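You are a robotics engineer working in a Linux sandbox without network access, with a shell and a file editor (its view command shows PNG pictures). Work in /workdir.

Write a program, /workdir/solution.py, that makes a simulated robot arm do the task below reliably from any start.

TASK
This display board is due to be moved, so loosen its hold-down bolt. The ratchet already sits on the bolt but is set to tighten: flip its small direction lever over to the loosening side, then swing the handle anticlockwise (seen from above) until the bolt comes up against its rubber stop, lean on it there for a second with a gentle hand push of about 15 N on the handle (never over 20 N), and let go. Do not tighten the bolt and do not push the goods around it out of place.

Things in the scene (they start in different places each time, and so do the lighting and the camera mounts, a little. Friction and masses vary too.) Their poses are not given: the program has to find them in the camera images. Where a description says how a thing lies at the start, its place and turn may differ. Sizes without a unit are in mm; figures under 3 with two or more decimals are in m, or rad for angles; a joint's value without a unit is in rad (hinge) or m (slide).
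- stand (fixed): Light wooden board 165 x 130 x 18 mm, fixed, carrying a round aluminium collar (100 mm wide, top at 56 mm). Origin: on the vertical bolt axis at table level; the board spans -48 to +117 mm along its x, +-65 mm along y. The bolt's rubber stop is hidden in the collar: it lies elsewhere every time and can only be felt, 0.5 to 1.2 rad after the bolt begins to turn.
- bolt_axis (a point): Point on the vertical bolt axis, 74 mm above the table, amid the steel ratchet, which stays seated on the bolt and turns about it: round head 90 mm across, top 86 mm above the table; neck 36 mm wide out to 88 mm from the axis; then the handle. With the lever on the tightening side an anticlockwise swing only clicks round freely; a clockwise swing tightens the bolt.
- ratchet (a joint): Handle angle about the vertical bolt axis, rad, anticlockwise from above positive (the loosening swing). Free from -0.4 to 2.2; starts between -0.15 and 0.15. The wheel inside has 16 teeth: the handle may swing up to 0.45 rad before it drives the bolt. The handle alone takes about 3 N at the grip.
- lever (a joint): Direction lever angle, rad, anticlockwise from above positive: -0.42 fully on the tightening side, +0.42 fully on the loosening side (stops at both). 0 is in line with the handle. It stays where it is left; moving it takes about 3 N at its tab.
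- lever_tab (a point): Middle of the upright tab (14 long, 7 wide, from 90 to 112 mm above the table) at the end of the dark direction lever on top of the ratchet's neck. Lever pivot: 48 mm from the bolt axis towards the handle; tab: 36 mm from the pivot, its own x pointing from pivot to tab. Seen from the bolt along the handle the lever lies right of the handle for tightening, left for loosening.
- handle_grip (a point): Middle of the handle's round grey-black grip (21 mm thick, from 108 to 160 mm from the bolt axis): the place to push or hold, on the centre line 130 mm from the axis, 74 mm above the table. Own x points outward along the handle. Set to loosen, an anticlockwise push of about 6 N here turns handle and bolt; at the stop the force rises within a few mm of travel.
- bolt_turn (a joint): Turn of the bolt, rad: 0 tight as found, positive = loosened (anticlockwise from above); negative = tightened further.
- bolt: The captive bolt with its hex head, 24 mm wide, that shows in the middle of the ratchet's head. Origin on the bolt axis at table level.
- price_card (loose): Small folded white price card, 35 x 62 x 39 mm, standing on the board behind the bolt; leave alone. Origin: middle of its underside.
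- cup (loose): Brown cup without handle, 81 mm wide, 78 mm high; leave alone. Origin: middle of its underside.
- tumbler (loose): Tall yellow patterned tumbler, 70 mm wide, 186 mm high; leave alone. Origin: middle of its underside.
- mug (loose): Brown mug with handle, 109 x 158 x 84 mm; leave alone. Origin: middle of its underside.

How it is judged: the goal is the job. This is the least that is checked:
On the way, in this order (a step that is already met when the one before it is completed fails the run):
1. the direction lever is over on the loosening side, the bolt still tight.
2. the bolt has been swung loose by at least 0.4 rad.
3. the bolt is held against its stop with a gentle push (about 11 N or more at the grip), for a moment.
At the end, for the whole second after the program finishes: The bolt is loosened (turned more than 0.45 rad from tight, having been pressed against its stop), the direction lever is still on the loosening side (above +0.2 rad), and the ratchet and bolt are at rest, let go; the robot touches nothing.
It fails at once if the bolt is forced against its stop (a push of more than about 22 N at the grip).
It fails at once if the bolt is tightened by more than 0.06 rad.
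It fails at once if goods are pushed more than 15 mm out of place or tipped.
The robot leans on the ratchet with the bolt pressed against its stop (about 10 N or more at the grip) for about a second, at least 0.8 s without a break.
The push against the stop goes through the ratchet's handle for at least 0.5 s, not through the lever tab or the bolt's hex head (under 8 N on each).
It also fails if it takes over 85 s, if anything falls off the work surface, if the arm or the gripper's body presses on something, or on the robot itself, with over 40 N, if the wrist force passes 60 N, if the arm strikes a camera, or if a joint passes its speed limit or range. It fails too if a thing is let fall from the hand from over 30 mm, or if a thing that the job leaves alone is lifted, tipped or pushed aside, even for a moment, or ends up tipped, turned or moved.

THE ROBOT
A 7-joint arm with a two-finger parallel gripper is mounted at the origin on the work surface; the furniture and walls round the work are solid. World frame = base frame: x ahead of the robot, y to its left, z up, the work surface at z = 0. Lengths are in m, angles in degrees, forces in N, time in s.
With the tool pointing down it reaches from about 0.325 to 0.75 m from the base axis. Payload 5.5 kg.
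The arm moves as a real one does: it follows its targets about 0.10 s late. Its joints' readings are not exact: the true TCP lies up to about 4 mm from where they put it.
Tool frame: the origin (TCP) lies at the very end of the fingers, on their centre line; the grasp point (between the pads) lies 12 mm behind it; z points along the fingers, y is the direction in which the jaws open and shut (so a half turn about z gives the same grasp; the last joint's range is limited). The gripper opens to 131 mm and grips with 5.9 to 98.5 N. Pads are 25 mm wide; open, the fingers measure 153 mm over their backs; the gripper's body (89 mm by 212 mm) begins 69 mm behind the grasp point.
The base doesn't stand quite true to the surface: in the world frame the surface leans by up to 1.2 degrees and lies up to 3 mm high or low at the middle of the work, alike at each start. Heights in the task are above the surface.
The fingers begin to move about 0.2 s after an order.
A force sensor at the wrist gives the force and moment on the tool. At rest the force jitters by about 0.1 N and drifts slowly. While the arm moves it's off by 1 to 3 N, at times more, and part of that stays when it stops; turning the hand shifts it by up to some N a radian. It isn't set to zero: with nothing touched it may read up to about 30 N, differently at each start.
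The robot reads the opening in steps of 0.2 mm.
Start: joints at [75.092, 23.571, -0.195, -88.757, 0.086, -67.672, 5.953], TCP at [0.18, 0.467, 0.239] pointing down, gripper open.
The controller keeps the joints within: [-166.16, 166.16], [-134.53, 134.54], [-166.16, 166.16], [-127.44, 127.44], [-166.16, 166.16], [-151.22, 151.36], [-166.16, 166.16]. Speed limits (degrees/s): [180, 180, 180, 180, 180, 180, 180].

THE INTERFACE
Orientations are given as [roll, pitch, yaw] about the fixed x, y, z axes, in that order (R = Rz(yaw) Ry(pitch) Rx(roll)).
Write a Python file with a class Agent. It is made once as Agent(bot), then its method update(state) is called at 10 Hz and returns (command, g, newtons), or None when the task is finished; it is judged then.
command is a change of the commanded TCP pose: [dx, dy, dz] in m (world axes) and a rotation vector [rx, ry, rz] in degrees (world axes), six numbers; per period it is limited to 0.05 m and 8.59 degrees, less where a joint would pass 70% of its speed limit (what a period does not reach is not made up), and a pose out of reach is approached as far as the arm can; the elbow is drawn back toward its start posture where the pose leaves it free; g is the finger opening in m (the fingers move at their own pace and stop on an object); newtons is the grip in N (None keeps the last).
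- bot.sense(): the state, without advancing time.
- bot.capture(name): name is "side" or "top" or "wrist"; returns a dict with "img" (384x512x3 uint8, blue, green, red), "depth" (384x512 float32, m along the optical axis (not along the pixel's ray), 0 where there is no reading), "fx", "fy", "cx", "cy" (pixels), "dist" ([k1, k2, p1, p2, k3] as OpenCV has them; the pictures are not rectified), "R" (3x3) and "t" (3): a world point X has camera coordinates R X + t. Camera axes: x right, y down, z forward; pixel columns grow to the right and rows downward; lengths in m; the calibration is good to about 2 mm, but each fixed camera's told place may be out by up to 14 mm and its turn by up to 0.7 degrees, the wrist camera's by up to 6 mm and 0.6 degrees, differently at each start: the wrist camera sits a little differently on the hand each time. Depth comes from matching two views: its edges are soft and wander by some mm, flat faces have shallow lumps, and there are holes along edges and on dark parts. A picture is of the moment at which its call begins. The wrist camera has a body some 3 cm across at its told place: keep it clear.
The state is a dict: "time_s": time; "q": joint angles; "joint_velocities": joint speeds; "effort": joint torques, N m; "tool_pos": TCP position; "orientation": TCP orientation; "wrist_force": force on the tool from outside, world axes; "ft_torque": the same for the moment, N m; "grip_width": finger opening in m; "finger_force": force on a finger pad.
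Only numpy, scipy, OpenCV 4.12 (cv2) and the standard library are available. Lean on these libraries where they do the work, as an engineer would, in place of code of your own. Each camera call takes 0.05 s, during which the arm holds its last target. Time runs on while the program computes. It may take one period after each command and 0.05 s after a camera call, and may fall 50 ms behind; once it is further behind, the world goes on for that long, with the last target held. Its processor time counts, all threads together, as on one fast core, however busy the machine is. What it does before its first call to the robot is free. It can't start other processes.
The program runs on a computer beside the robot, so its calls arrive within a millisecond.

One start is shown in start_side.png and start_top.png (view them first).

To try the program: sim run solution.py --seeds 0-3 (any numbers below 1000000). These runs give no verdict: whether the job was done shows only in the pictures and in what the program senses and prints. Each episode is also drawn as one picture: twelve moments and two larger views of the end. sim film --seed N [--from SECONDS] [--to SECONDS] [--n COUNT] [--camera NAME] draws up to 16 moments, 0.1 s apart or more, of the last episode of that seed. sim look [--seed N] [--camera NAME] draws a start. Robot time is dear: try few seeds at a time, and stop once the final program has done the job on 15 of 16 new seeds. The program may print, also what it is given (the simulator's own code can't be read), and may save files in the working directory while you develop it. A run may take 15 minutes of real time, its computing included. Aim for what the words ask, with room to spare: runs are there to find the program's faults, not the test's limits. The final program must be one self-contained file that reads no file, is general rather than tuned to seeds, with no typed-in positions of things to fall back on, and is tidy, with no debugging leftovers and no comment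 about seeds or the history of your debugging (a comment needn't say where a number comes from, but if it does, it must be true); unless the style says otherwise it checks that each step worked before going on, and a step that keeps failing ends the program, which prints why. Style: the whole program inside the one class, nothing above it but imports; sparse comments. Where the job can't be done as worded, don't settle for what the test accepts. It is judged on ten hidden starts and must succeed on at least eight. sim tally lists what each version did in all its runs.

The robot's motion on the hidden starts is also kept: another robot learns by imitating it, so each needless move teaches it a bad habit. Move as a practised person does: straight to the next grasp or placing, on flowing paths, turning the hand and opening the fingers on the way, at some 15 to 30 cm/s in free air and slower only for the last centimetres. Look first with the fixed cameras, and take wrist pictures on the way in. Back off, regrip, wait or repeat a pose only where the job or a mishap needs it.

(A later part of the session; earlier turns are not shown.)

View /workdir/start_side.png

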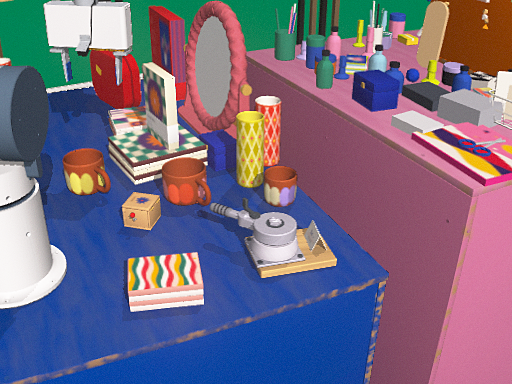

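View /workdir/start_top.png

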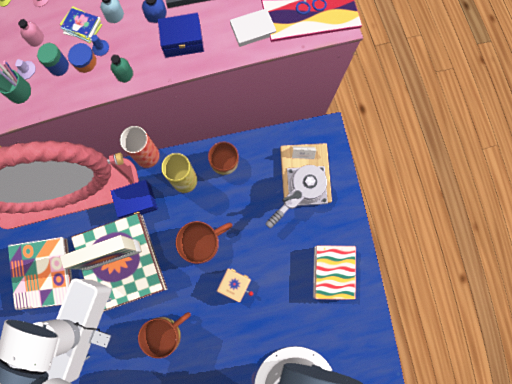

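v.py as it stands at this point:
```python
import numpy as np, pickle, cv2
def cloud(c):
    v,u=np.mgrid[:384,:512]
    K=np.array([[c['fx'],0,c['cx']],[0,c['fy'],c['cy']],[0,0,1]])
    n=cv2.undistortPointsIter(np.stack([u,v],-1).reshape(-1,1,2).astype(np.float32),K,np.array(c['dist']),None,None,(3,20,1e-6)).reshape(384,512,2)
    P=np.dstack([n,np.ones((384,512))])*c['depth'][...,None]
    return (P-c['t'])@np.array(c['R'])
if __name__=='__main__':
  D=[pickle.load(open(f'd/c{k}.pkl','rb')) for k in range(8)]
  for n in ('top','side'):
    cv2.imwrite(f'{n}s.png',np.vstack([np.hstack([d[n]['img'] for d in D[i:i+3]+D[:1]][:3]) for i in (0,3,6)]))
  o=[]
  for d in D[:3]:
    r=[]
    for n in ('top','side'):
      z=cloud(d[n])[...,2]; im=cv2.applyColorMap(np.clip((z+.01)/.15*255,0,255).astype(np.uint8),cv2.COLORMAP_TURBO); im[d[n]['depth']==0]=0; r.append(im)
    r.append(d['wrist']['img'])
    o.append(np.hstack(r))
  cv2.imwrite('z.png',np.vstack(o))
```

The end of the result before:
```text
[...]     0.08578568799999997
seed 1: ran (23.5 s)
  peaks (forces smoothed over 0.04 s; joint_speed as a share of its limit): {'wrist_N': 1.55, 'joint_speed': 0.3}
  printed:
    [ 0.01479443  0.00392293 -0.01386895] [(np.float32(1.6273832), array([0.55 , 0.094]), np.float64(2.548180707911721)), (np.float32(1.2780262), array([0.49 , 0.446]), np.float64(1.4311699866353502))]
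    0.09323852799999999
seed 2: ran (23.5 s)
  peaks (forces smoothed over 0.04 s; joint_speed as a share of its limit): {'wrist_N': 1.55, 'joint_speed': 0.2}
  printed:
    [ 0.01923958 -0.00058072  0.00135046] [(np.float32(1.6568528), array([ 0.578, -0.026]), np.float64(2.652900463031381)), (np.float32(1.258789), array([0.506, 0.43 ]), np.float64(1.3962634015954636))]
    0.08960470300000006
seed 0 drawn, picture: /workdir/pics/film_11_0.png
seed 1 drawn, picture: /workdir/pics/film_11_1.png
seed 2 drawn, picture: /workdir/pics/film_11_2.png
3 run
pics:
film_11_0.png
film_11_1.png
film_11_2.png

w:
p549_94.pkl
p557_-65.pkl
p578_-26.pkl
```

```bash
cd /workdir; cat > v3.py <<'E'
from v import *
import glob
o=[];pl=[]
for f in sorted(glob.glob('w/p*')):
  d=pickle.load(open(f,'rb'))
  c=d['caps'][2][0]
  z=cloud(c)[...,2]; im=cv2.applyColorMap(np.clip((z-.04)/.13*255,0,255).astype(np.uint8),cv2.COLORMAP_TURBO); im[c['depth']==0]=0
  o.append(np.hstack([d['caps'][1][0]['img'],c['img'],im]))
  F=np.array([s['wrist_force'] for t,s in d['log']]); F-=F[:3].mean(0)
  I=np.full((300,1500,3),255,np.uint8)
  for g in range(-4,5): I[150-30*g]=200 if g else 100
  for k in range(3): cv2.polylines(I,[np.c_[np.arange(len(F))*6,150-30*F[:,k]].astype(np.int32)],0,[(0,0,255),(0,160,0),(255,0,0)][k])
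  for i in range(1,len(F)):
    if d['log'][i][0]!=d['log'][i-1][0]: I[:,i*6]=0; cv2.putText(I,d['log'][i][0],(i*6,15),0,.5,0)
  pl.append(I)
cv2.imwrite('a.png',np.vstack(o));cv2.imwrite('b.png',np.vstack(pl))
E
python3 v3.py
```

View /workdir/a.png

View /workdir/b.png

View /workdir/pics/film_11_1.png

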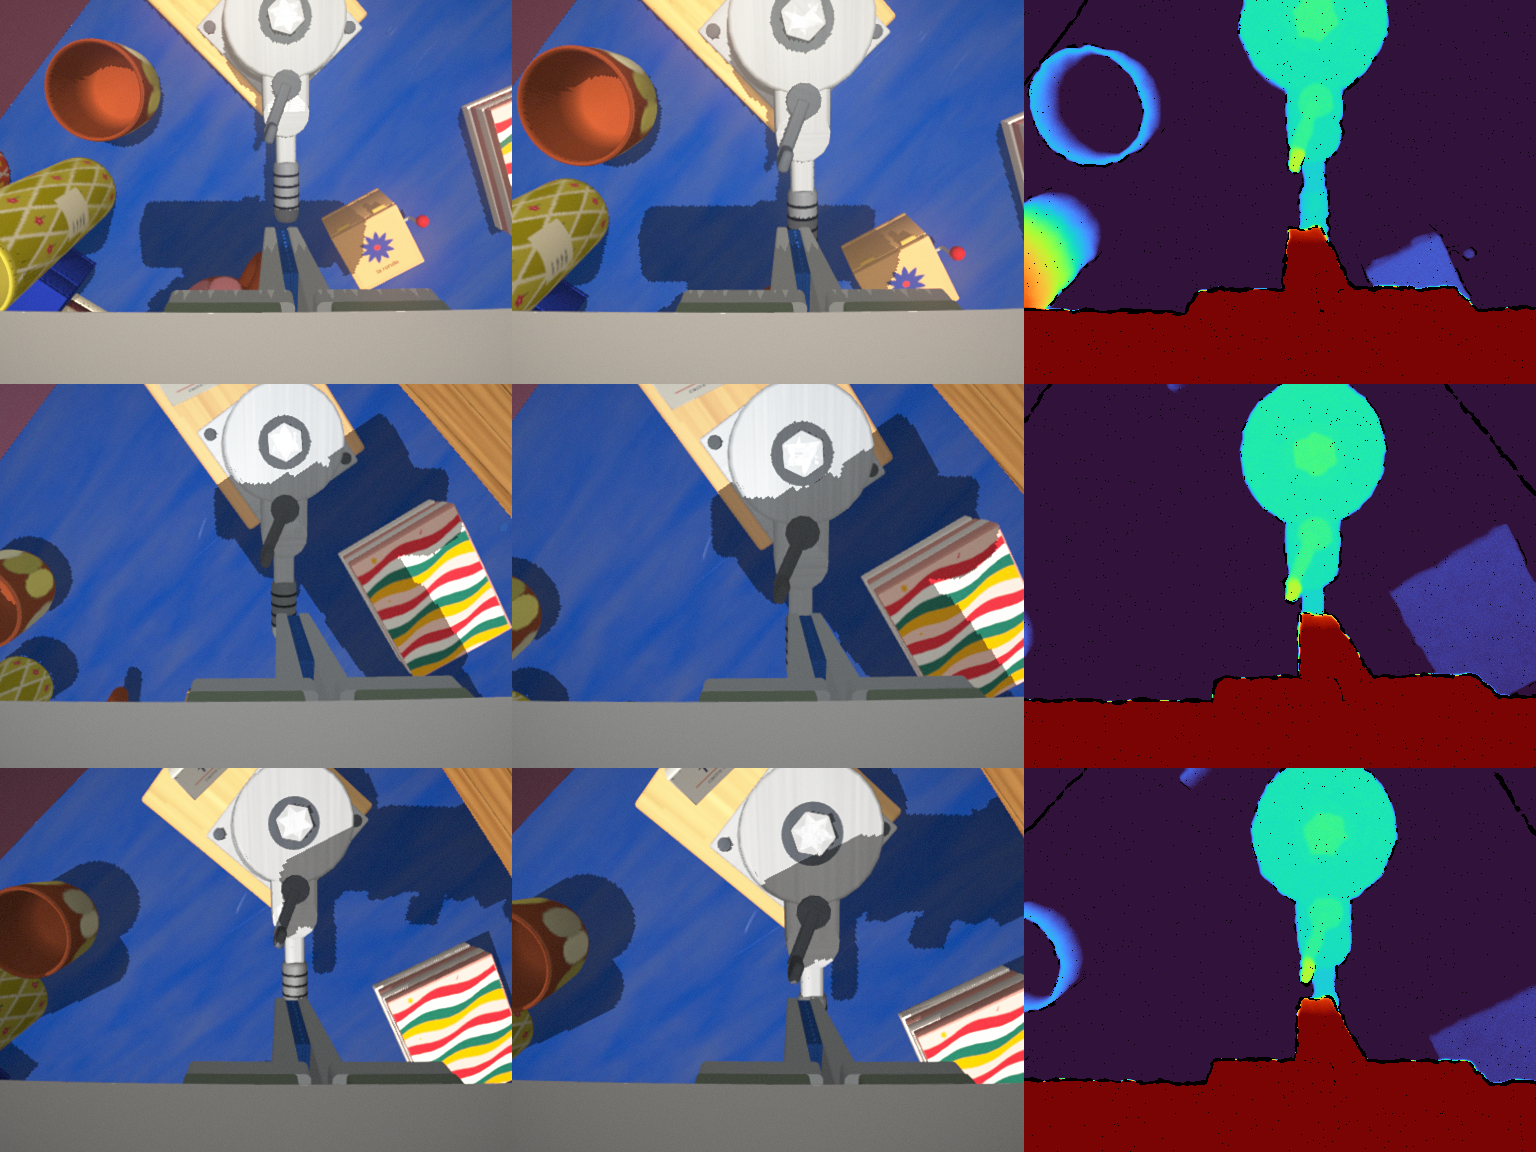

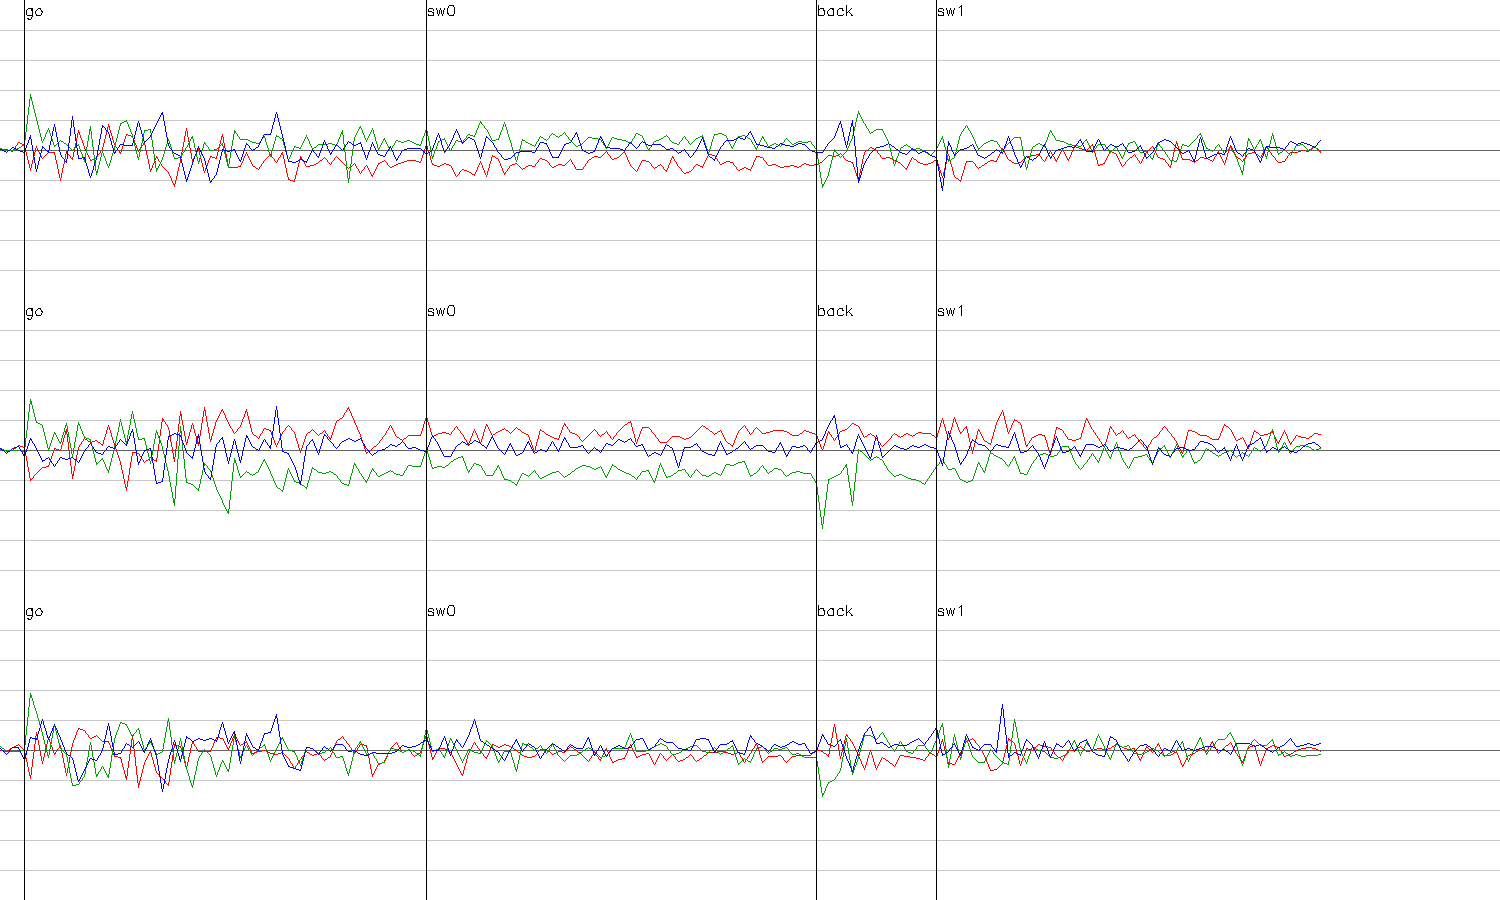

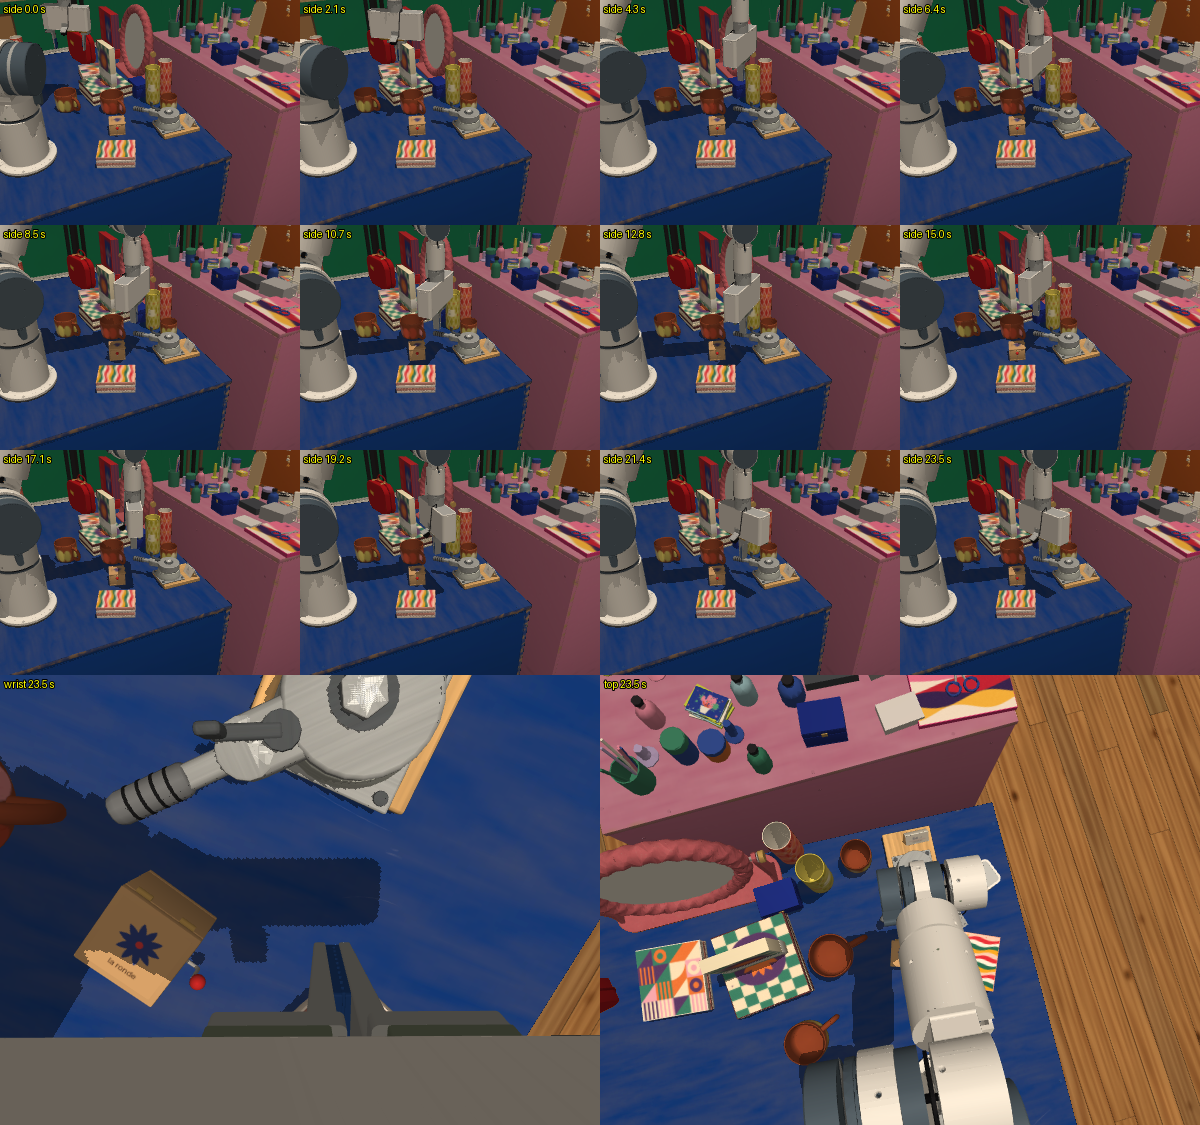

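```bash
cd /workdir; cat > v4.py <<'E'
from v import *
from scipy.spatial.transform import Rotation as Rot
import glob
rows=[]
np.set_printoptions(precision=1,suppress=True,linewidth=160)
def sc(X,Y,C,w=400,s=3):
  I=np.zeros((w,w,3),np.uint8)
  I[::10*s]=50;I[:,w//2%(10*s)::10*s]=50
  i=(Y*s).astype(int); j=(X*s+w/2).astype(int); m=(i>=0)&(i<w)&(j>=0)&(j<w)
  I[i[m],j[m]]=C[m]; return I
for f in sorted(glob.glob('w/p*')):
  d=pickle.load(open(f,'rb'))
  c,st=d['caps'][2]
  P=cloud(c); m=c['depth']>0
  R=Rot.from_euler('xyz',st['orientation'],degrees=True).as_matrix()
  print(f,st['grip_width'],st['tool_pos']*1e3,st['orientation'],'cam',(-c['R'].T@c['t']-st['tool_pos'])@R*1e3)
  T=((P-st['tool_pos'])@R)[m]*1e3; col=c['img'][m]
  k=(abs(T[:,1])<60)&(T[:,2]<20)
  T=T[k];col=cv2.applyColorMap(np.clip(T[:,0]*5+60,0,255).astype(np.uint8)[:,None],cv2.COLORMAP_TURBO)[:,0]
  for z in range(-60,12,4):
    q=T[(T[:,2]>z)&(T[:,2]<z+4)]
    if len(q)>5: print(z,len(q),'y',np.percentile(q[:,1],[2,50,98]),'x',np.percentile(q[:,0],[10,50,90]))
  W=P[m]; W[:,:2]-=d['c']; a=d['th']; W=W@Rot.from_euler('z',a).as_matrix()*1e3
  W=W[(abs(W[:,1])<50)&(W[:,2]<130)]
  cw=cv2.applyColorMap(np.clip((W[:,2]-60)*4,0,255).astype(np.uint8)[:,None],cv2.COLORMAP_TURBO)[:,0]
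  rows.append(np.hstack([sc(T[:,1],T[:,2]+100,col),sc(T[:,0],T[:,2]+100,col),sc(W[:,0]-60,130-W[:,2],cw),sc(W[:,0]-60,60-W[:,1],cw)]))
cv2.imwrite('a.png',np.vstack(rows))
E
python3 v4.py
```

View /workdir/a.png

```text
w/p549_94.pkl 0.000472 [467.7 149.4 149.3] [179.9   0.  -34. ] cam [  78.1  -19.1 -182.4]
-60 304 y [-26.1  -1.6  43.8] x [ 3.6  9.9 10.5]
-56 338 y [-15.7  -2.1   7.3] x [ 1.8  9.8 10.5]
-52 525 y [-14.8  -3.5   6.4] x [ 3.1  9.1 10.5]
-48 245 y [-14.7  -4.1   8.7] x [ 9.2 10.  10.7]
-44 215 y [-14.8  -3.9   6.4] x [ 8.8 10.  10.6]
-40 206 y [-14.   -4.    5.7] x [ 8.9  9.9 10.6]
-36 203 y [-13.5  -4.    5.6] x [ 9.   9.9 10.6]
-32 170 y [-15.2  -5.    6.3] x [ 8.8  9.8 10.3]
-28 131 y [-13.8  -5.3   5.7] x [ 9.1  9.6 10. ]
-24 129 y [-13.7  -5.4   8.6] x [8.6 9.3 9.7]
-20 135 y [-13.8  -5.5  10.2] x [8.  9.2 9.7]
-16 131 y [-20.3  -4.6   5.8] x [ 7.4  9.3 10.1]
-12 112 y [-13.4  -3.2   9.2] x [ 7.8  9.5 10. ]
-8 56 y [-29.5  -4.1   3.9] x [-3.   9.3 10. ]
-4 29 y [-20.5  -3.9   8.5] x [3.8 7.6 8.6]
0 24 y [-13.6  -5.4   6. ] x [1.1 6.3 7.8]
4 10 y [-13.5  -8.7   4. ] x [-3.1  5.3  5.7]
8 7 y [-13.5  -2.9   7.9] x [-7.8 -0.8  2.9]
w/p557_-65.pkl 0.000472 [475.7 -10.5 149.4] [179.9   0.1 -34. ] cam [  78.1  -19.1 -182.4]
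-60 305 y [-12.4   4.3  25.3] x [4.9 9.1 9.8]
-56 317 y [-31.    4.   19.4] x [3.1 8.9 9.6]
-52 478 y [-9.2  2.3 11.9] x [3.3 8.2 9.5]
-48 274 y [-9.3  0.6 12.8] x [7.9 9.  9.6]
-44 251 y [-8.8  1.2 13.3] x [8.1 9.  9.6]
-40 220 y [-8.2  2.5 14.2] x [8.4 9.1 9.6]
-36 179 y [-8.4  2.5 14.8] x [8.1 8.9 9.5]
-32 171 y [-8.2  0.7 14.7] x [6.5 8.6 9.3]
-28 153 y [-8.  -0.4 17.5] x [7.8 8.6 9.1]
-24 146 y [-7.7  0.3 17.9] x [6.5 8.5 9. ]
-20 143 y [-7.8  0.5 16.8] x [5.9 8.4 9. ]
-16 139 y [-7.5  0.8 13.5] x [4.5 8.4 9.2]
-12 113 y [-7.3  1.2 18.2] x [4.6 8.5 9.4]
-8 53 y [-7.2  0.2 12.2] x [0.4 7.9 9.2]
-4 30 y [-35.8  -3.7  10.7] x [-11.8   6.    7.9]
0 21 y [-37.2  -4.7  20.7] x [-29.    1.9   6.1]
4 19 y [-6.4  2.5 22.6] x [-9.2  3.8  4.9]
8 12 y [-6.1 11.4 18.5] x [-8.6  0.   2.8]
w/p578_-26.pkl 0.000472 [490.3  20.5 149.3] [179.9   0.1 -28. ] cam [  78.   -19.1 -182.4]
-60 356 y [-20.6   3.7  22.8] x [2.  7.7 8.3]
-56 333 y [-23.5   3.4  14.3] x [2.6 7.7 8.4]
-52 435 y [-10.    1.8  11. ] x [1.7 7.4 8.4]
-48 308 y [-10.    0.7  12.3] x [4.3 7.7 8.5]
-44 246 y [-9.7  0.3 16.2] x [6.7 7.8 8.4]
-40 236 y [-9.4  0.2 20.7] x [6.8 8.  8.7]
-36 199 y [-9.6 -0.7 11.6] x [6.6 8.1 8.8]
-32 174 y [-9.3  1.1 11. ] x [6.9 8.  8.5]
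-28 138 y [-8.9 -0.4 10.7] x [6.6 7.8 8.3]
-24 142 y [-8.9  0.6 12.2] x [6.5 7.4 8.1]
-20 135 y [-8.8  1.3 13.1] x [4.8 7.2 7.8]
-16 142 y [-8.5  0.1 13.2] x [5.9 7.2 7.8]
-12 112 y [-7.7  1.5 11.4] x [6.5 7.4 7.9]
-8 100 y [-8.   1.4 14.2] x [3.7 7.5 7.9]
-4 27 y [-7.4  0.4  9.3] x [4.5 6.8 7.4]
0 32 y [-7.9  2.3 18.2] x [-9.8  5.3  6.4]
4 15 y [-6.6 -0.7 10.3] x [2.8 4.2 4.9]
8 10 y [-16.8   5.5  19.9] x [-17.9  -3.8   3.6]
```

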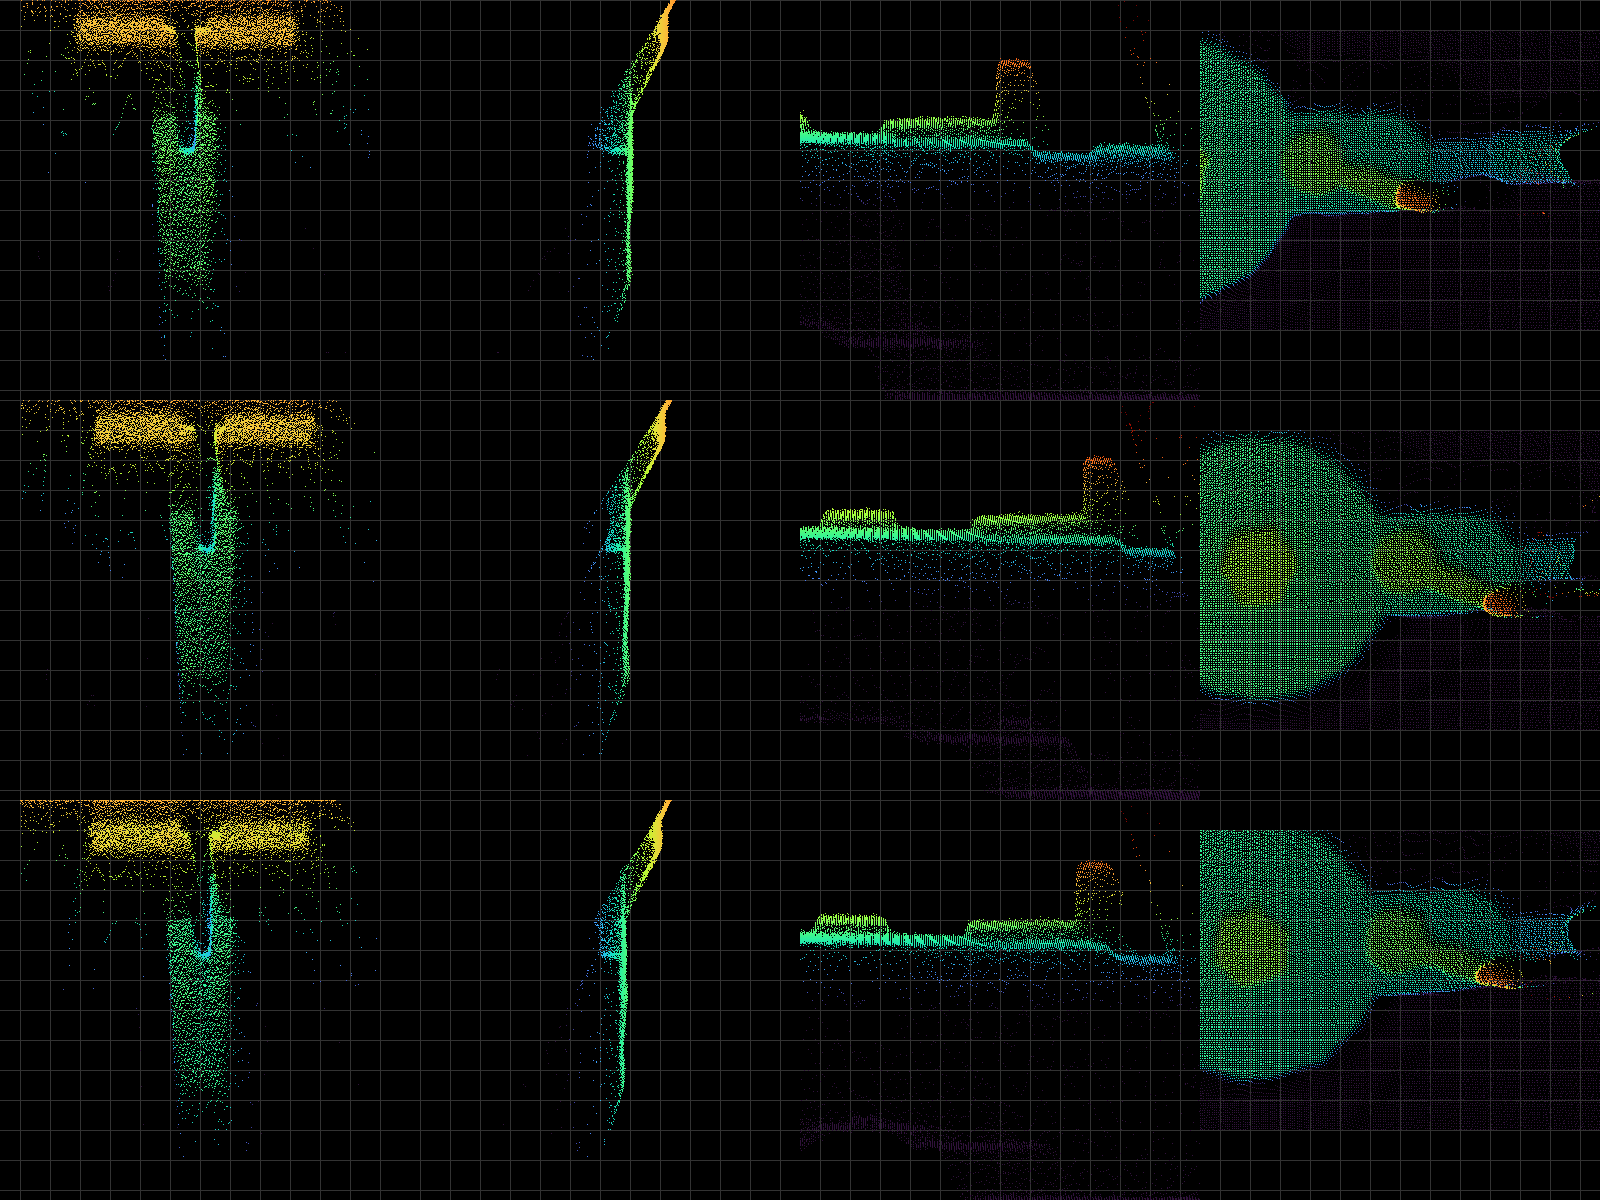

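```bash
cd /workdir; cat > solution.py <<'E'
import cv2
import numpy as np
from scipy import ndimage
from scipy.interpolate import CubicSpline
from scipy.optimize import least_squares
from scipy.spatial.transform import Rotation


class Agent:
    """Flips the ratchet's lever, then swings its handle to the stop, both with the shut fingers.

    A pose is (x, y, z, yaw), tool pointing down. The handle's frame has its origin on the bolt
    axis, `out` along the handle and `left` towards the loosening swing.
    """

    DT = 0.1
    HEAD_R = 0.045
    GRIP_OUT, GRIP_R = 0.130, 0.0105
    PIVOT_OUT, LEVER_LENGTH, LEVER_END = 0.048, 0.036, 0.42
    TAB_OUT, TAB_LEFT, TAB_HALF = 0.082, 0.0147, 0.006
    TIP_HALF = np.array([0.010, 0.008])
    TIP_FACE = 0.0085
    BODY_HALF, BODY_ABOVE = np.array([0.0445, 0.106]), 0.081
    LOOK_HEIGHT, TAB_HEIGHT, PUSH_HEIGHT = 0.19, 0.100, 0.063
    GAP = 0.008
    LEAN = 15.0

    class Failure(Exception):
        pass

    def __init__(self, bot):
        self.bot = bot
        self.state = None
        self.forces = []
        self.rays = {}
        self.script = self.run()

    def update(self, state):
        self.state = state
        self.forces.append(np.array(state["wrist_force"]))
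        try:
            return next(self.script, None)
        except self.Failure as why:
            print(f"Stopped: {why}")
            return None

    # The job

    def run(self):
        self.pose = np.r_[self.state["tool_pos"], np.radians(self.state["orientation"][2])]
        self.velocity = np.zeros(4)
        yield from self.survey()
        yield from self.approach()
        yield from self.flip_lever()
        try:
            yield from self.swing()
            yield from self.lean()
        except self.Failure:
            yield from self.let_go()
            raise
        yield from self.let_go()
        print("Done: bolt loosened to its stop.")

    def survey(self):
        for _ in range(3):
            points = self.cloud("top", 1)
            radius = np.hypot(points[:, 0], points[:, 1])
            points = points[(radius > 0.2) & (radius < 0.85)]
            self.fit_surface(points)
            if self.find_ratchet(points):
                self.choose_skew(points)
                return
            yield self.step(self.pose)
        raise self.Failure("the top camera does not show the ratchet")

    def approach(self):
        above = self.beside_tab(self.LOOK_HEIGHT)
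        heading = above - self.pose
        distance = np.linalg.norm(heading[:3])
        onward = np.r_[0.05 * heading[:2] / distance, -0.08, 0]
        yield from self.glide([above], [0.3 + distance / 0.23], onward)
        for _ in range(3):
            points = self.wrist_cloud()
            self.fit_surface(points)
            if self.find_ratchet(points) and self.fit_ratchet(points):
                return
            yield from self.glide([above + [0, 0, 0.04, 0]], [0.6])
        raise self.Failure("the wrist camera does not show the ratchet")

    def flip_lever(self):
        for attempt in range(3):
            over = self.beside_tab(self.TAB_HEIGHT + 0.022)
            start = self.beside_tab(self.TAB_HEIGHT)
            end = self.place(self.TAB_OUT, self.TAB_LEFT - self.TAB_HALF - self.tip_reach()
                             + 0.002 * (attempt + 1), self.TAB_HEIGHT)
            self.tare()
            yield from self.glide([over, start], [0.7, 0.5], limit=12)
            yield from self.glide([end], [1.3], limit=9)

            clear = -self.GRIP_R - self.tip_reach() - self.GAP
            away = self.place(0.112, clear + 0.006, self.TAB_HEIGHT)
            down = self.place(self.GRIP_OUT, clear, self.PUSH_HEIGHT)
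            yield from self.glide([away, down], [0.6, 0.7], limit=12)
            self.tare()
            if self.lever_is_over():
                return
            yield from self.glide([self.place(self.GRIP_OUT, clear, self.TAB_HEIGHT + 0.03)], [0.6])
        raise self.Failure("the lever does not go over to the loosening side")

    def swing(self):
        self.turn = -self.GAP / self.GRIP_OUT
        speed = 0.0
        while self.push() < 11.0:
            if self.turn > 1.9:
                raise self.Failure("no stop was felt within the handle's swing")
            wanted = np.interp(self.turn, [0.28, 0.44], [0.06, 0.012])
            speed = min(wanted, speed + 0.02)
            yield self.advance(speed * self.DT)
        if self.turn < 0.42:
            raise self.Failure("the handle is blocked before the bolt is loose")

    def lean(self):
        held = 0
        for _ in range(60):
            error = self.LEAN - self.push()
            held = held + 1 if abs(error) < 2.0 else 0
            if held > 11:
                return
            yield self.advance(np.clip(0.00008 * error, -0.001, 0.0005))
        raise self.Failure("the push against the stop does not settle")

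    def let_go(self):
        back = self.on_arc(self.turn - 0.010 / self.GRIP_OUT) + [0, 0, 0.003, 0]
        up = self.on_arc(self.turn - 0.018 / self.GRIP_OUT) + [0, 0, 0.08, 0]
        yield from self.glide([back, up], [0.5, 0.7])
        yield self.step(self.pose)

    # Motion and touch

    def step(self, pose):
        change = pose - self.pose
        self.pose, self.velocity = pose, change / self.DT
        return np.r_[change[:3], 0, 0, np.degrees(change[3])], 0.0, 20.0

    def glide(self, poses, durations, end_velocity=(0, 0, 0, 0), limit=25):
        times = np.r_[0, np.cumsum(durations)]
        path = CubicSpline(times, [self.pose, *poses], bc_type=((1, self.velocity), (1, end_velocity)))
        for t in np.linspace(0, times[-1], round(times[-1] / self.DT) + 1)[1:]:
            yield self.step(path(t))

    def advance(self, distance):
        self.turn += distance / self.GRIP_OUT
        return self.step(self.on_arc(self.turn))

    def tare(self):
        self.zero = np.median(self.forces[-7:], axis=0)

    def push(self):
        return (self.zero - self.forces[-1])[:2] @ self.axes(self.angle + self.turn)[1]

    # Geometry

    @staticmethod
    def axes(angle):
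        c, s = np.cos(angle), np.sin(angle)
        return np.array([[c, s], [-s, c]])

    def place(self, out, left, height, turn=0.0):
        angle = self.angle + turn
        xy = self.centre + np.array([out, left]) @ self.axes(angle)
        return np.r_[xy, self.surface @ [*xy, 1] + height, angle - np.pi + self.skew]

    def tip_reach(self):
        return self.TIP_HALF @ np.abs([np.sin(self.skew), np.cos(self.skew)])

    def beside_tab(self, height):
        return self.place(self.TAB_OUT, -self.TAB_LEFT - self.TAB_HALF - self.tip_reach() - self.GAP, height)

    def on_arc(self, turn):
        return self.place(self.GRIP_OUT, -self.GRIP_R - self.tip_reach(), self.PUSH_HEIGHT, turn)

    def choose_skew(self, points):
        """Turn the hand from square to the handle just enough for its body to clear tall goods."""
        near = np.linalg.norm(points[:, :2] - self.centre, axis=1) < 0.3
        tall = points[near & (self.heights(points) > 0.12)]

        def clearance(pose):
            reached = tall[tall[:, 2] > pose[2] + self.BODY_ABOVE - 0.02]
            outside = np.abs((reached[:, :2] - pose[:2]) @ self.axes(pose[3]).T) - self.BODY_HALF
            return np.linalg.norm(np.maximum(outside, 0), axis=1).min(initial=1.0)

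        options = []
        for self.skew in np.radians(np.arange(-90, 31, 5)):
            poses = [self.beside_tab(self.TAB_HEIGHT)] + [self.on_arc(t) for t in np.arange(-0.08, 1.7, 0.2)]
            if abs(np.arctan2(poses[1][1], poses[1][0]) - poses[1][3]) < np.radians(160):
                options.append((min(0.025, *map(clearance, poses)), -abs(self.skew), self.skew))
        room, _, self.skew = max(options)
        if room <= 0:
            raise self.Failure("the goods leave no room for the hand beside the handle")

    # Vision

    def cloud(self, name, stride):
        shot = self.bot.capture(name)
        depth = shot["depth"][::stride, ::stride].ravel()
        if name not in self.rays:
            rows, cols = shot["depth"].shape
            pixels = np.dstack(np.meshgrid(np.arange(0, cols, stride), np.arange(0, rows, stride)))
            matrix = np.array([[shot["fx"], 0, shot["cx"]], [0, shot["fy"], shot["cy"]], [0, 0, 1]])
            flat = cv2.undistortPoints(pixels.reshape(-1, 1, 2).astype(float), matrix, np.array(shot["dist"]))
            self.rays[name] = np.c_[flat[:, 0], np.ones(len(flat))]
        return ((self.rays[name] * depth[:, None])[depth > 0] - shot["t"]) @ np.array(shot["R"])

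    def wrist_cloud(self):
        """Points without the hand, shifted so that the shut fingers lie where the arm says."""
        points = self.cloud("wrist", 2)
        turn = Rotation.from_euler("xyz", self.state["orientation"], degrees=True).as_matrix()
        x, y, z = ((points - self.state["tool_pos"]) @ turn).T
        fingers = (np.abs(x) < 0.022) & (np.abs(y) < 0.022) & (z < 0.012)
        side = fingers & (z > -0.045) & (z < -0.008)
        if side.sum() > 50:
            face = np.median(x[side])
            middle = np.percentile(y[side & (np.abs(x - face) < 0.0015)], [4, 96]).mean()
            self.offset = np.array([face - self.TIP_FACE, middle, 0])
            points = points - turn @ self.offset
        return points[~fingers & (z > -0.06)]

    def heights(self, points):
        return points[:, 2] - points[:, :2] @ self.surface[:2] - self.surface[2]

    def fit_surface(self, points):
        low = points[np.abs(points[:, 2]) < 0.04][::8]
        design = np.c_[low[:, :2], np.ones(len(low))]
        self.surface = np.array([0, 0, np.median(low[:, 2])])
        for tolerance in (0.015, 0.01, 0.006, 0.004):
            flat = np.abs(self.heights(low)) < tolerance
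            self.surface = np.linalg.lstsq(design[flat], low[flat, 2], rcond=None)[0]

    def silhouette(self, points, cell):
        """Plan view of all that is about as high as the ratchet, and the place of its first cell."""
        height = self.heights(points)
        xy = points[(height > 0.068) & (height < 0.12), :2]
        corner = (xy.min(axis=0) if len(xy) else np.zeros(2)) - 0.03
        cells = np.rint((xy - corner) / cell).astype(int)
        mask = np.zeros(cells.max(axis=0, initial=0) + 10, np.uint8)
        mask[tuple(cells.T)] = 1
        return cv2.morphologyEx(mask, cv2.MORPH_CLOSE, np.ones((3, 3), np.uint8)), corner

    def find_ratchet(self, points):
        """Search for a free-standing disc with one thin arm."""
        cell = 0.004
        mask, corner = self.silhouette(points, cell)
        mask = mask.astype(np.float32)
        radius = np.hypot(*np.mgrid[-18:19, -18:19]) * cell
        disc, ring = radius < self.HEAD_R - 0.002, (radius > self.HEAD_R + 0.004) & (radius < 0.066)
        roundness = cv2.filter2D(mask, -1, disc / disc.sum() - ring / ring.sum(), borderType=cv2.BORDER_CONSTANT)
        angles = np.radians(np.arange(0, 360, 2))
        direction = np.exp(1j * angles)[:, None] / cell

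        def filled(peak, left):
            line = complex(*peak) + direction * (np.arange(0.06, 0.15, 0.005) + 1j * left)
            return ndimage.map_coordinates(mask, [line.real, line.imag], order=1).mean(axis=1)

        found = []
        for peak in np.argwhere((roundness == ndimage.maximum_filter(roundness, 9)) & (roundness > 0.6)):
            arm = (filled(peak, -0.006) + filled(peak, 0) + filled(peak, 0.006)) / 3 \
                - filled(peak, -0.03) - filled(peak, 0.03)
            found.append((roundness[tuple(peak)] + arm.max(), corner + peak * cell, angles[arm.argmax()]))
        self.found = sorted(found, key=lambda f: -f[0])
        if not found or max(f[0] for f in found) < 1.2:
            return False
        _, self.centre, self.angle = max(found, key=lambda f: f[0])
        return True

    def fit_ratchet(self, points):
        """Refine the axis and the handle's angle by fitting the ratchet's outline."""
        cell = 0.0015
        mask, corner = self.silhouette(points[np.linalg.norm(points[:, :2] - self.centre, axis=1) < 0.17], cell)
        mask = ndimage.binary_fill_holes(mask)
        edge = corner + np.argwhere(mask & ~ndimage.binary_erosion(mask)) * cell

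        def misfit(guess, xy):
            out, left = self.axes(guess[2]) @ (xy - guess[:2]).T
            return np.min([np.hypot(out, left) - self.HEAD_R,
                           np.hypot(out - np.clip(out, 0, 0.070), left) - 0.018,
                           np.hypot(out - np.clip(out, 0, 0.108), left) - 0.008,
                           np.hypot(out - np.clip(out, 0.116, 0.15), left) - self.GRIP_R], axis=0)

        guess = np.r_[self.centre, self.angle]
        edge = edge[np.abs(misfit(guess, edge)) < 0.012]
        if len(edge) < 80:
            return False
        fit = least_squares(misfit, guess, args=(edge,), loss="cauchy", f_scale=0.0015,
                            x_scale=[1, 1, 10], max_nfev=20)
        self.quality = len(edge), np.median(np.abs(fit.fun))
        if np.median(np.abs(fit.fun)) > 0.0025:
            return False
        self.centre, self.angle = fit.x[:2], fit.x[2]
        return True

    def lever_is_over(self):
        points = self.wrist_cloud()
        self.fit_ratchet(points)
        out, left = self.axes(self.angle) @ (points[:, :2] - self.centre).T
        height = self.heights(points)
        swept = np.abs(np.hypot(out - self.PIVOT_OUT, left) - self.LEVER_LENGTH) < 0.011
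        tab = swept & (out > 0.065) & (height > 0.103) & (height < 0.12)
        if tab.sum() < 8:
            return False
        self.lever = np.median(np.arctan2(left[tab], out[tab] - self.PIVOT_OUT))
        return self.lever > self.LEVER_END - 0.1
E
cat > dbg.txt <<'E'


import pickle, time
Base=Agent
class Spy:
    def __init__(s,bot): s.bot=bot; s.caps=[]
    def capture(s,n):
        c=s.bot.capture(n); s.caps.append((n,c,s.a.state)); return c
    def sense(s): return s.bot.sense()
class Agent(Base):
    def __init__(s,bot):
        spy=Spy(bot); spy.a=s; Base.__init__(s,spy); s.log=[]; s.lastn=0
    def update(s,st):
        t=time.process_time(); r=Base.update(s,st); t=time.process_time()-t
        g=s.script.gi_yieldfrom; ph=g.__name__ if g else 'end'
        s.log.append(dict(st=st,ph=ph,pose=s.pose.copy(),turn=getattr(s,'turn',None),push=s.push() if hasattr(s,'turn') else None,zero=getattr(s,'zero',None),angle=s.angle,centre=s.centre,cpu=t))
        if len(s.bot.caps)>s.lastn:
            s.lastn=len(s.bot.caps)
            print(f"{st['time_s']:.2f} {ph} cpu {t:.3f} c {np.round(s.centre,4)} a {s.angle:.3f} skew {np.degrees(s.skew):.0f} found {[round(float(f[0]),2) for f in s.found][:3]} q {getattr(s,'quality',None)} off {np.round(getattr(s,'offset',0)*1000,1)} lever {getattr(s,'lever',None)} surf {np.round(s.surface,4)}")
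        if r is None:
            L=[l for l in s.log if l['ph']=='lean']
            if L: print('turn',round(L[-1]['turn'],3),'lean',np.round([l['push'] for l in L],1).tolist(),'end',np.round(s.forces[-1]-s.zero,1))
            c=s.log[0]['centre']
            pickle.dump(dict(log=s.log,caps=s.bot.caps),open(f'r/{int(c[0]*1000)}_{int(c[1]*1000)}.pkl','wb'))
            print(f'r/{int(c[0]*1000)}_{int(c[1]*1000)}.pkl')
        return r
E
mkdir -p r; cat > off.py <<'E'
import pickle,glob,numpy as np,time
from solution import Agent
class B:
    def capture(s,n): return s.c
for k in range(8):
    b=B(); b.c=pickle.load(open(f'd/c{k}.pkl','rb'))['top']; a=Agent(b); t=time.time(); list(a.survey()); print(a.centre,a.angle,np.degrees(a.skew),[round(float(f[0]),2) for f in a.found],time.time()-t)
for f in sorted(glob.glob('w/p*')):
  d=pickle.load(open(f,'rb'))
  for c,st in d['caps'][1:]:
    b=B(); b.c=c; a=Agent(b); a.state=st; t=time.time(); P=a.wrist_cloud(); a.fit_surface(P); r=a.find_ratchet(P); c0=a.centre,a.angle; r2=a.fit_ratchet(P); t=time.time()-t
    a.lever_is_over(); h=a.heights(P); rr=np.linalg.norm(P[:,:2]-a.centre,axis=1)
    print(r,r2,a.found[0][0],c0,a.centre,a.angle,a.quality,a.offset,a.lever,a.surface,np.median(h[(rr>.02)&(rr<.04)]),t)
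E
python3 off.py
```

```text
[ 0.57933645 -0.02823871] 2.652900463031381 0.0 [1.71, 1.3] 0.10867571830749512
[ 0.52814805 -0.05434798] 2.199114857512855 0.0 [1.57, 1.31] 0.07518148422241211
[ 0.55761312 -0.06428517] 2.5132741228718345 0.0 [1.65, 1.25] 0.07374358177185059
[0.55384961 0.0968428 ] 2.5830872929516078 0.0 [1.63, 1.41] 0.11987686157226562
[0.59345948 0.02930948] 2.3387411976724017 0.0 [1.69, 1.31] 0.10959339141845703
[ 0.58921434 -0.00476081] 2.199114857512855 0.0 [1.75, 1.16] 0.12349891662597656
[0.52994397 0.06359901] 2.0245819323134224 -35.0 [1.65, 1.24] 0.08658552169799805
[ 0.54952301 -0.04656112] 2.3387411976724017 0.0 [1.69, 1.67, 1.31, 1.25] 0.07640647888183594
True True 1.6639997 (array([0.54322345, 0.08536513]), np.float64(2.548180707911721)) [0.55853075 0.07759352] 2.5770010330446818 (262, np.float64(0.0013159003070372603)) [ 0.00103889 -0.0044599   0.        ] -0.38355285400286643 [ 0.00975533 -0.00876166 -0.00656314] 0.08597671160516823 0.03339123725891113
True True 1.3021973 (array([0.53959777, 0.08832401]), np.float64(2.548180707911721)) [0.5582933  0.07724904] 2.567015246749158 (245, np.float64(0.0011460242332082017)) [ 0.00111638 -0.00457952  0.        ] -0.37970505404854615 [ 0.00965309 -0.00872224 -0.00640415] 0.08596034245745246 0.032155752182006836
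True True 1.7601489 (array([ 0.54619217, -0.06177472]), np.float64(2.5830872929516078)) [ 0.54494167 -0.06103205] 2.575214024109581 (326, np.float64(0.0010582151498781016)) [8.35279448e-05 1.18970304e-03 0.00000000e+00] -0.45004712289090826 [ 0.01201571 -0.00276303 -0.00779928] 0.08617218976501659 0.027527809143066406
True True 1.5124035 (array([ 0.54310455, -0.06273056]), np.float64(2.478367537831948)) [ 0.54498304 -0.06165389] 2.562388912984925 (274, np.float64(0.0009397004549670258)) [0.0002109  0.00104998 0.        ] -0.4352094397172771 [ 0.01226391 -0.00255845 -0.00767227] 0.08614500581696255 0.027108192443847656
True True 1.7679155 (array([ 0.56409289, -0.03252947]), np.float64(2.6878070480712677)) [ 0.56406158 -0.03212119] 2.6847413857921216 (309, np.float64(0.001165924873018663)) [-8.74793548e-04  6.42569439e-05  0.00000000e+00] -0.38929872299611 [ 0.00711358 -0.01532575 -0.00708734] 0.08605855437999572 0.0277097225189209
True True 1.4780391 (array([ 0.56435603, -0.03353025]), np.float64(2.6878070480712677)) [ 0.56429728 -0.03198011] 2.686029012724471 (295, np.float64(0.000975349236958167)) [-9.02128883e-04  5.56479262e-05  0.00000000e+00] -0.41685531352211336 [ 0.00765977 -0.01522469 -0.00721329] 0.08602767177546725 0.02703690528869629
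```

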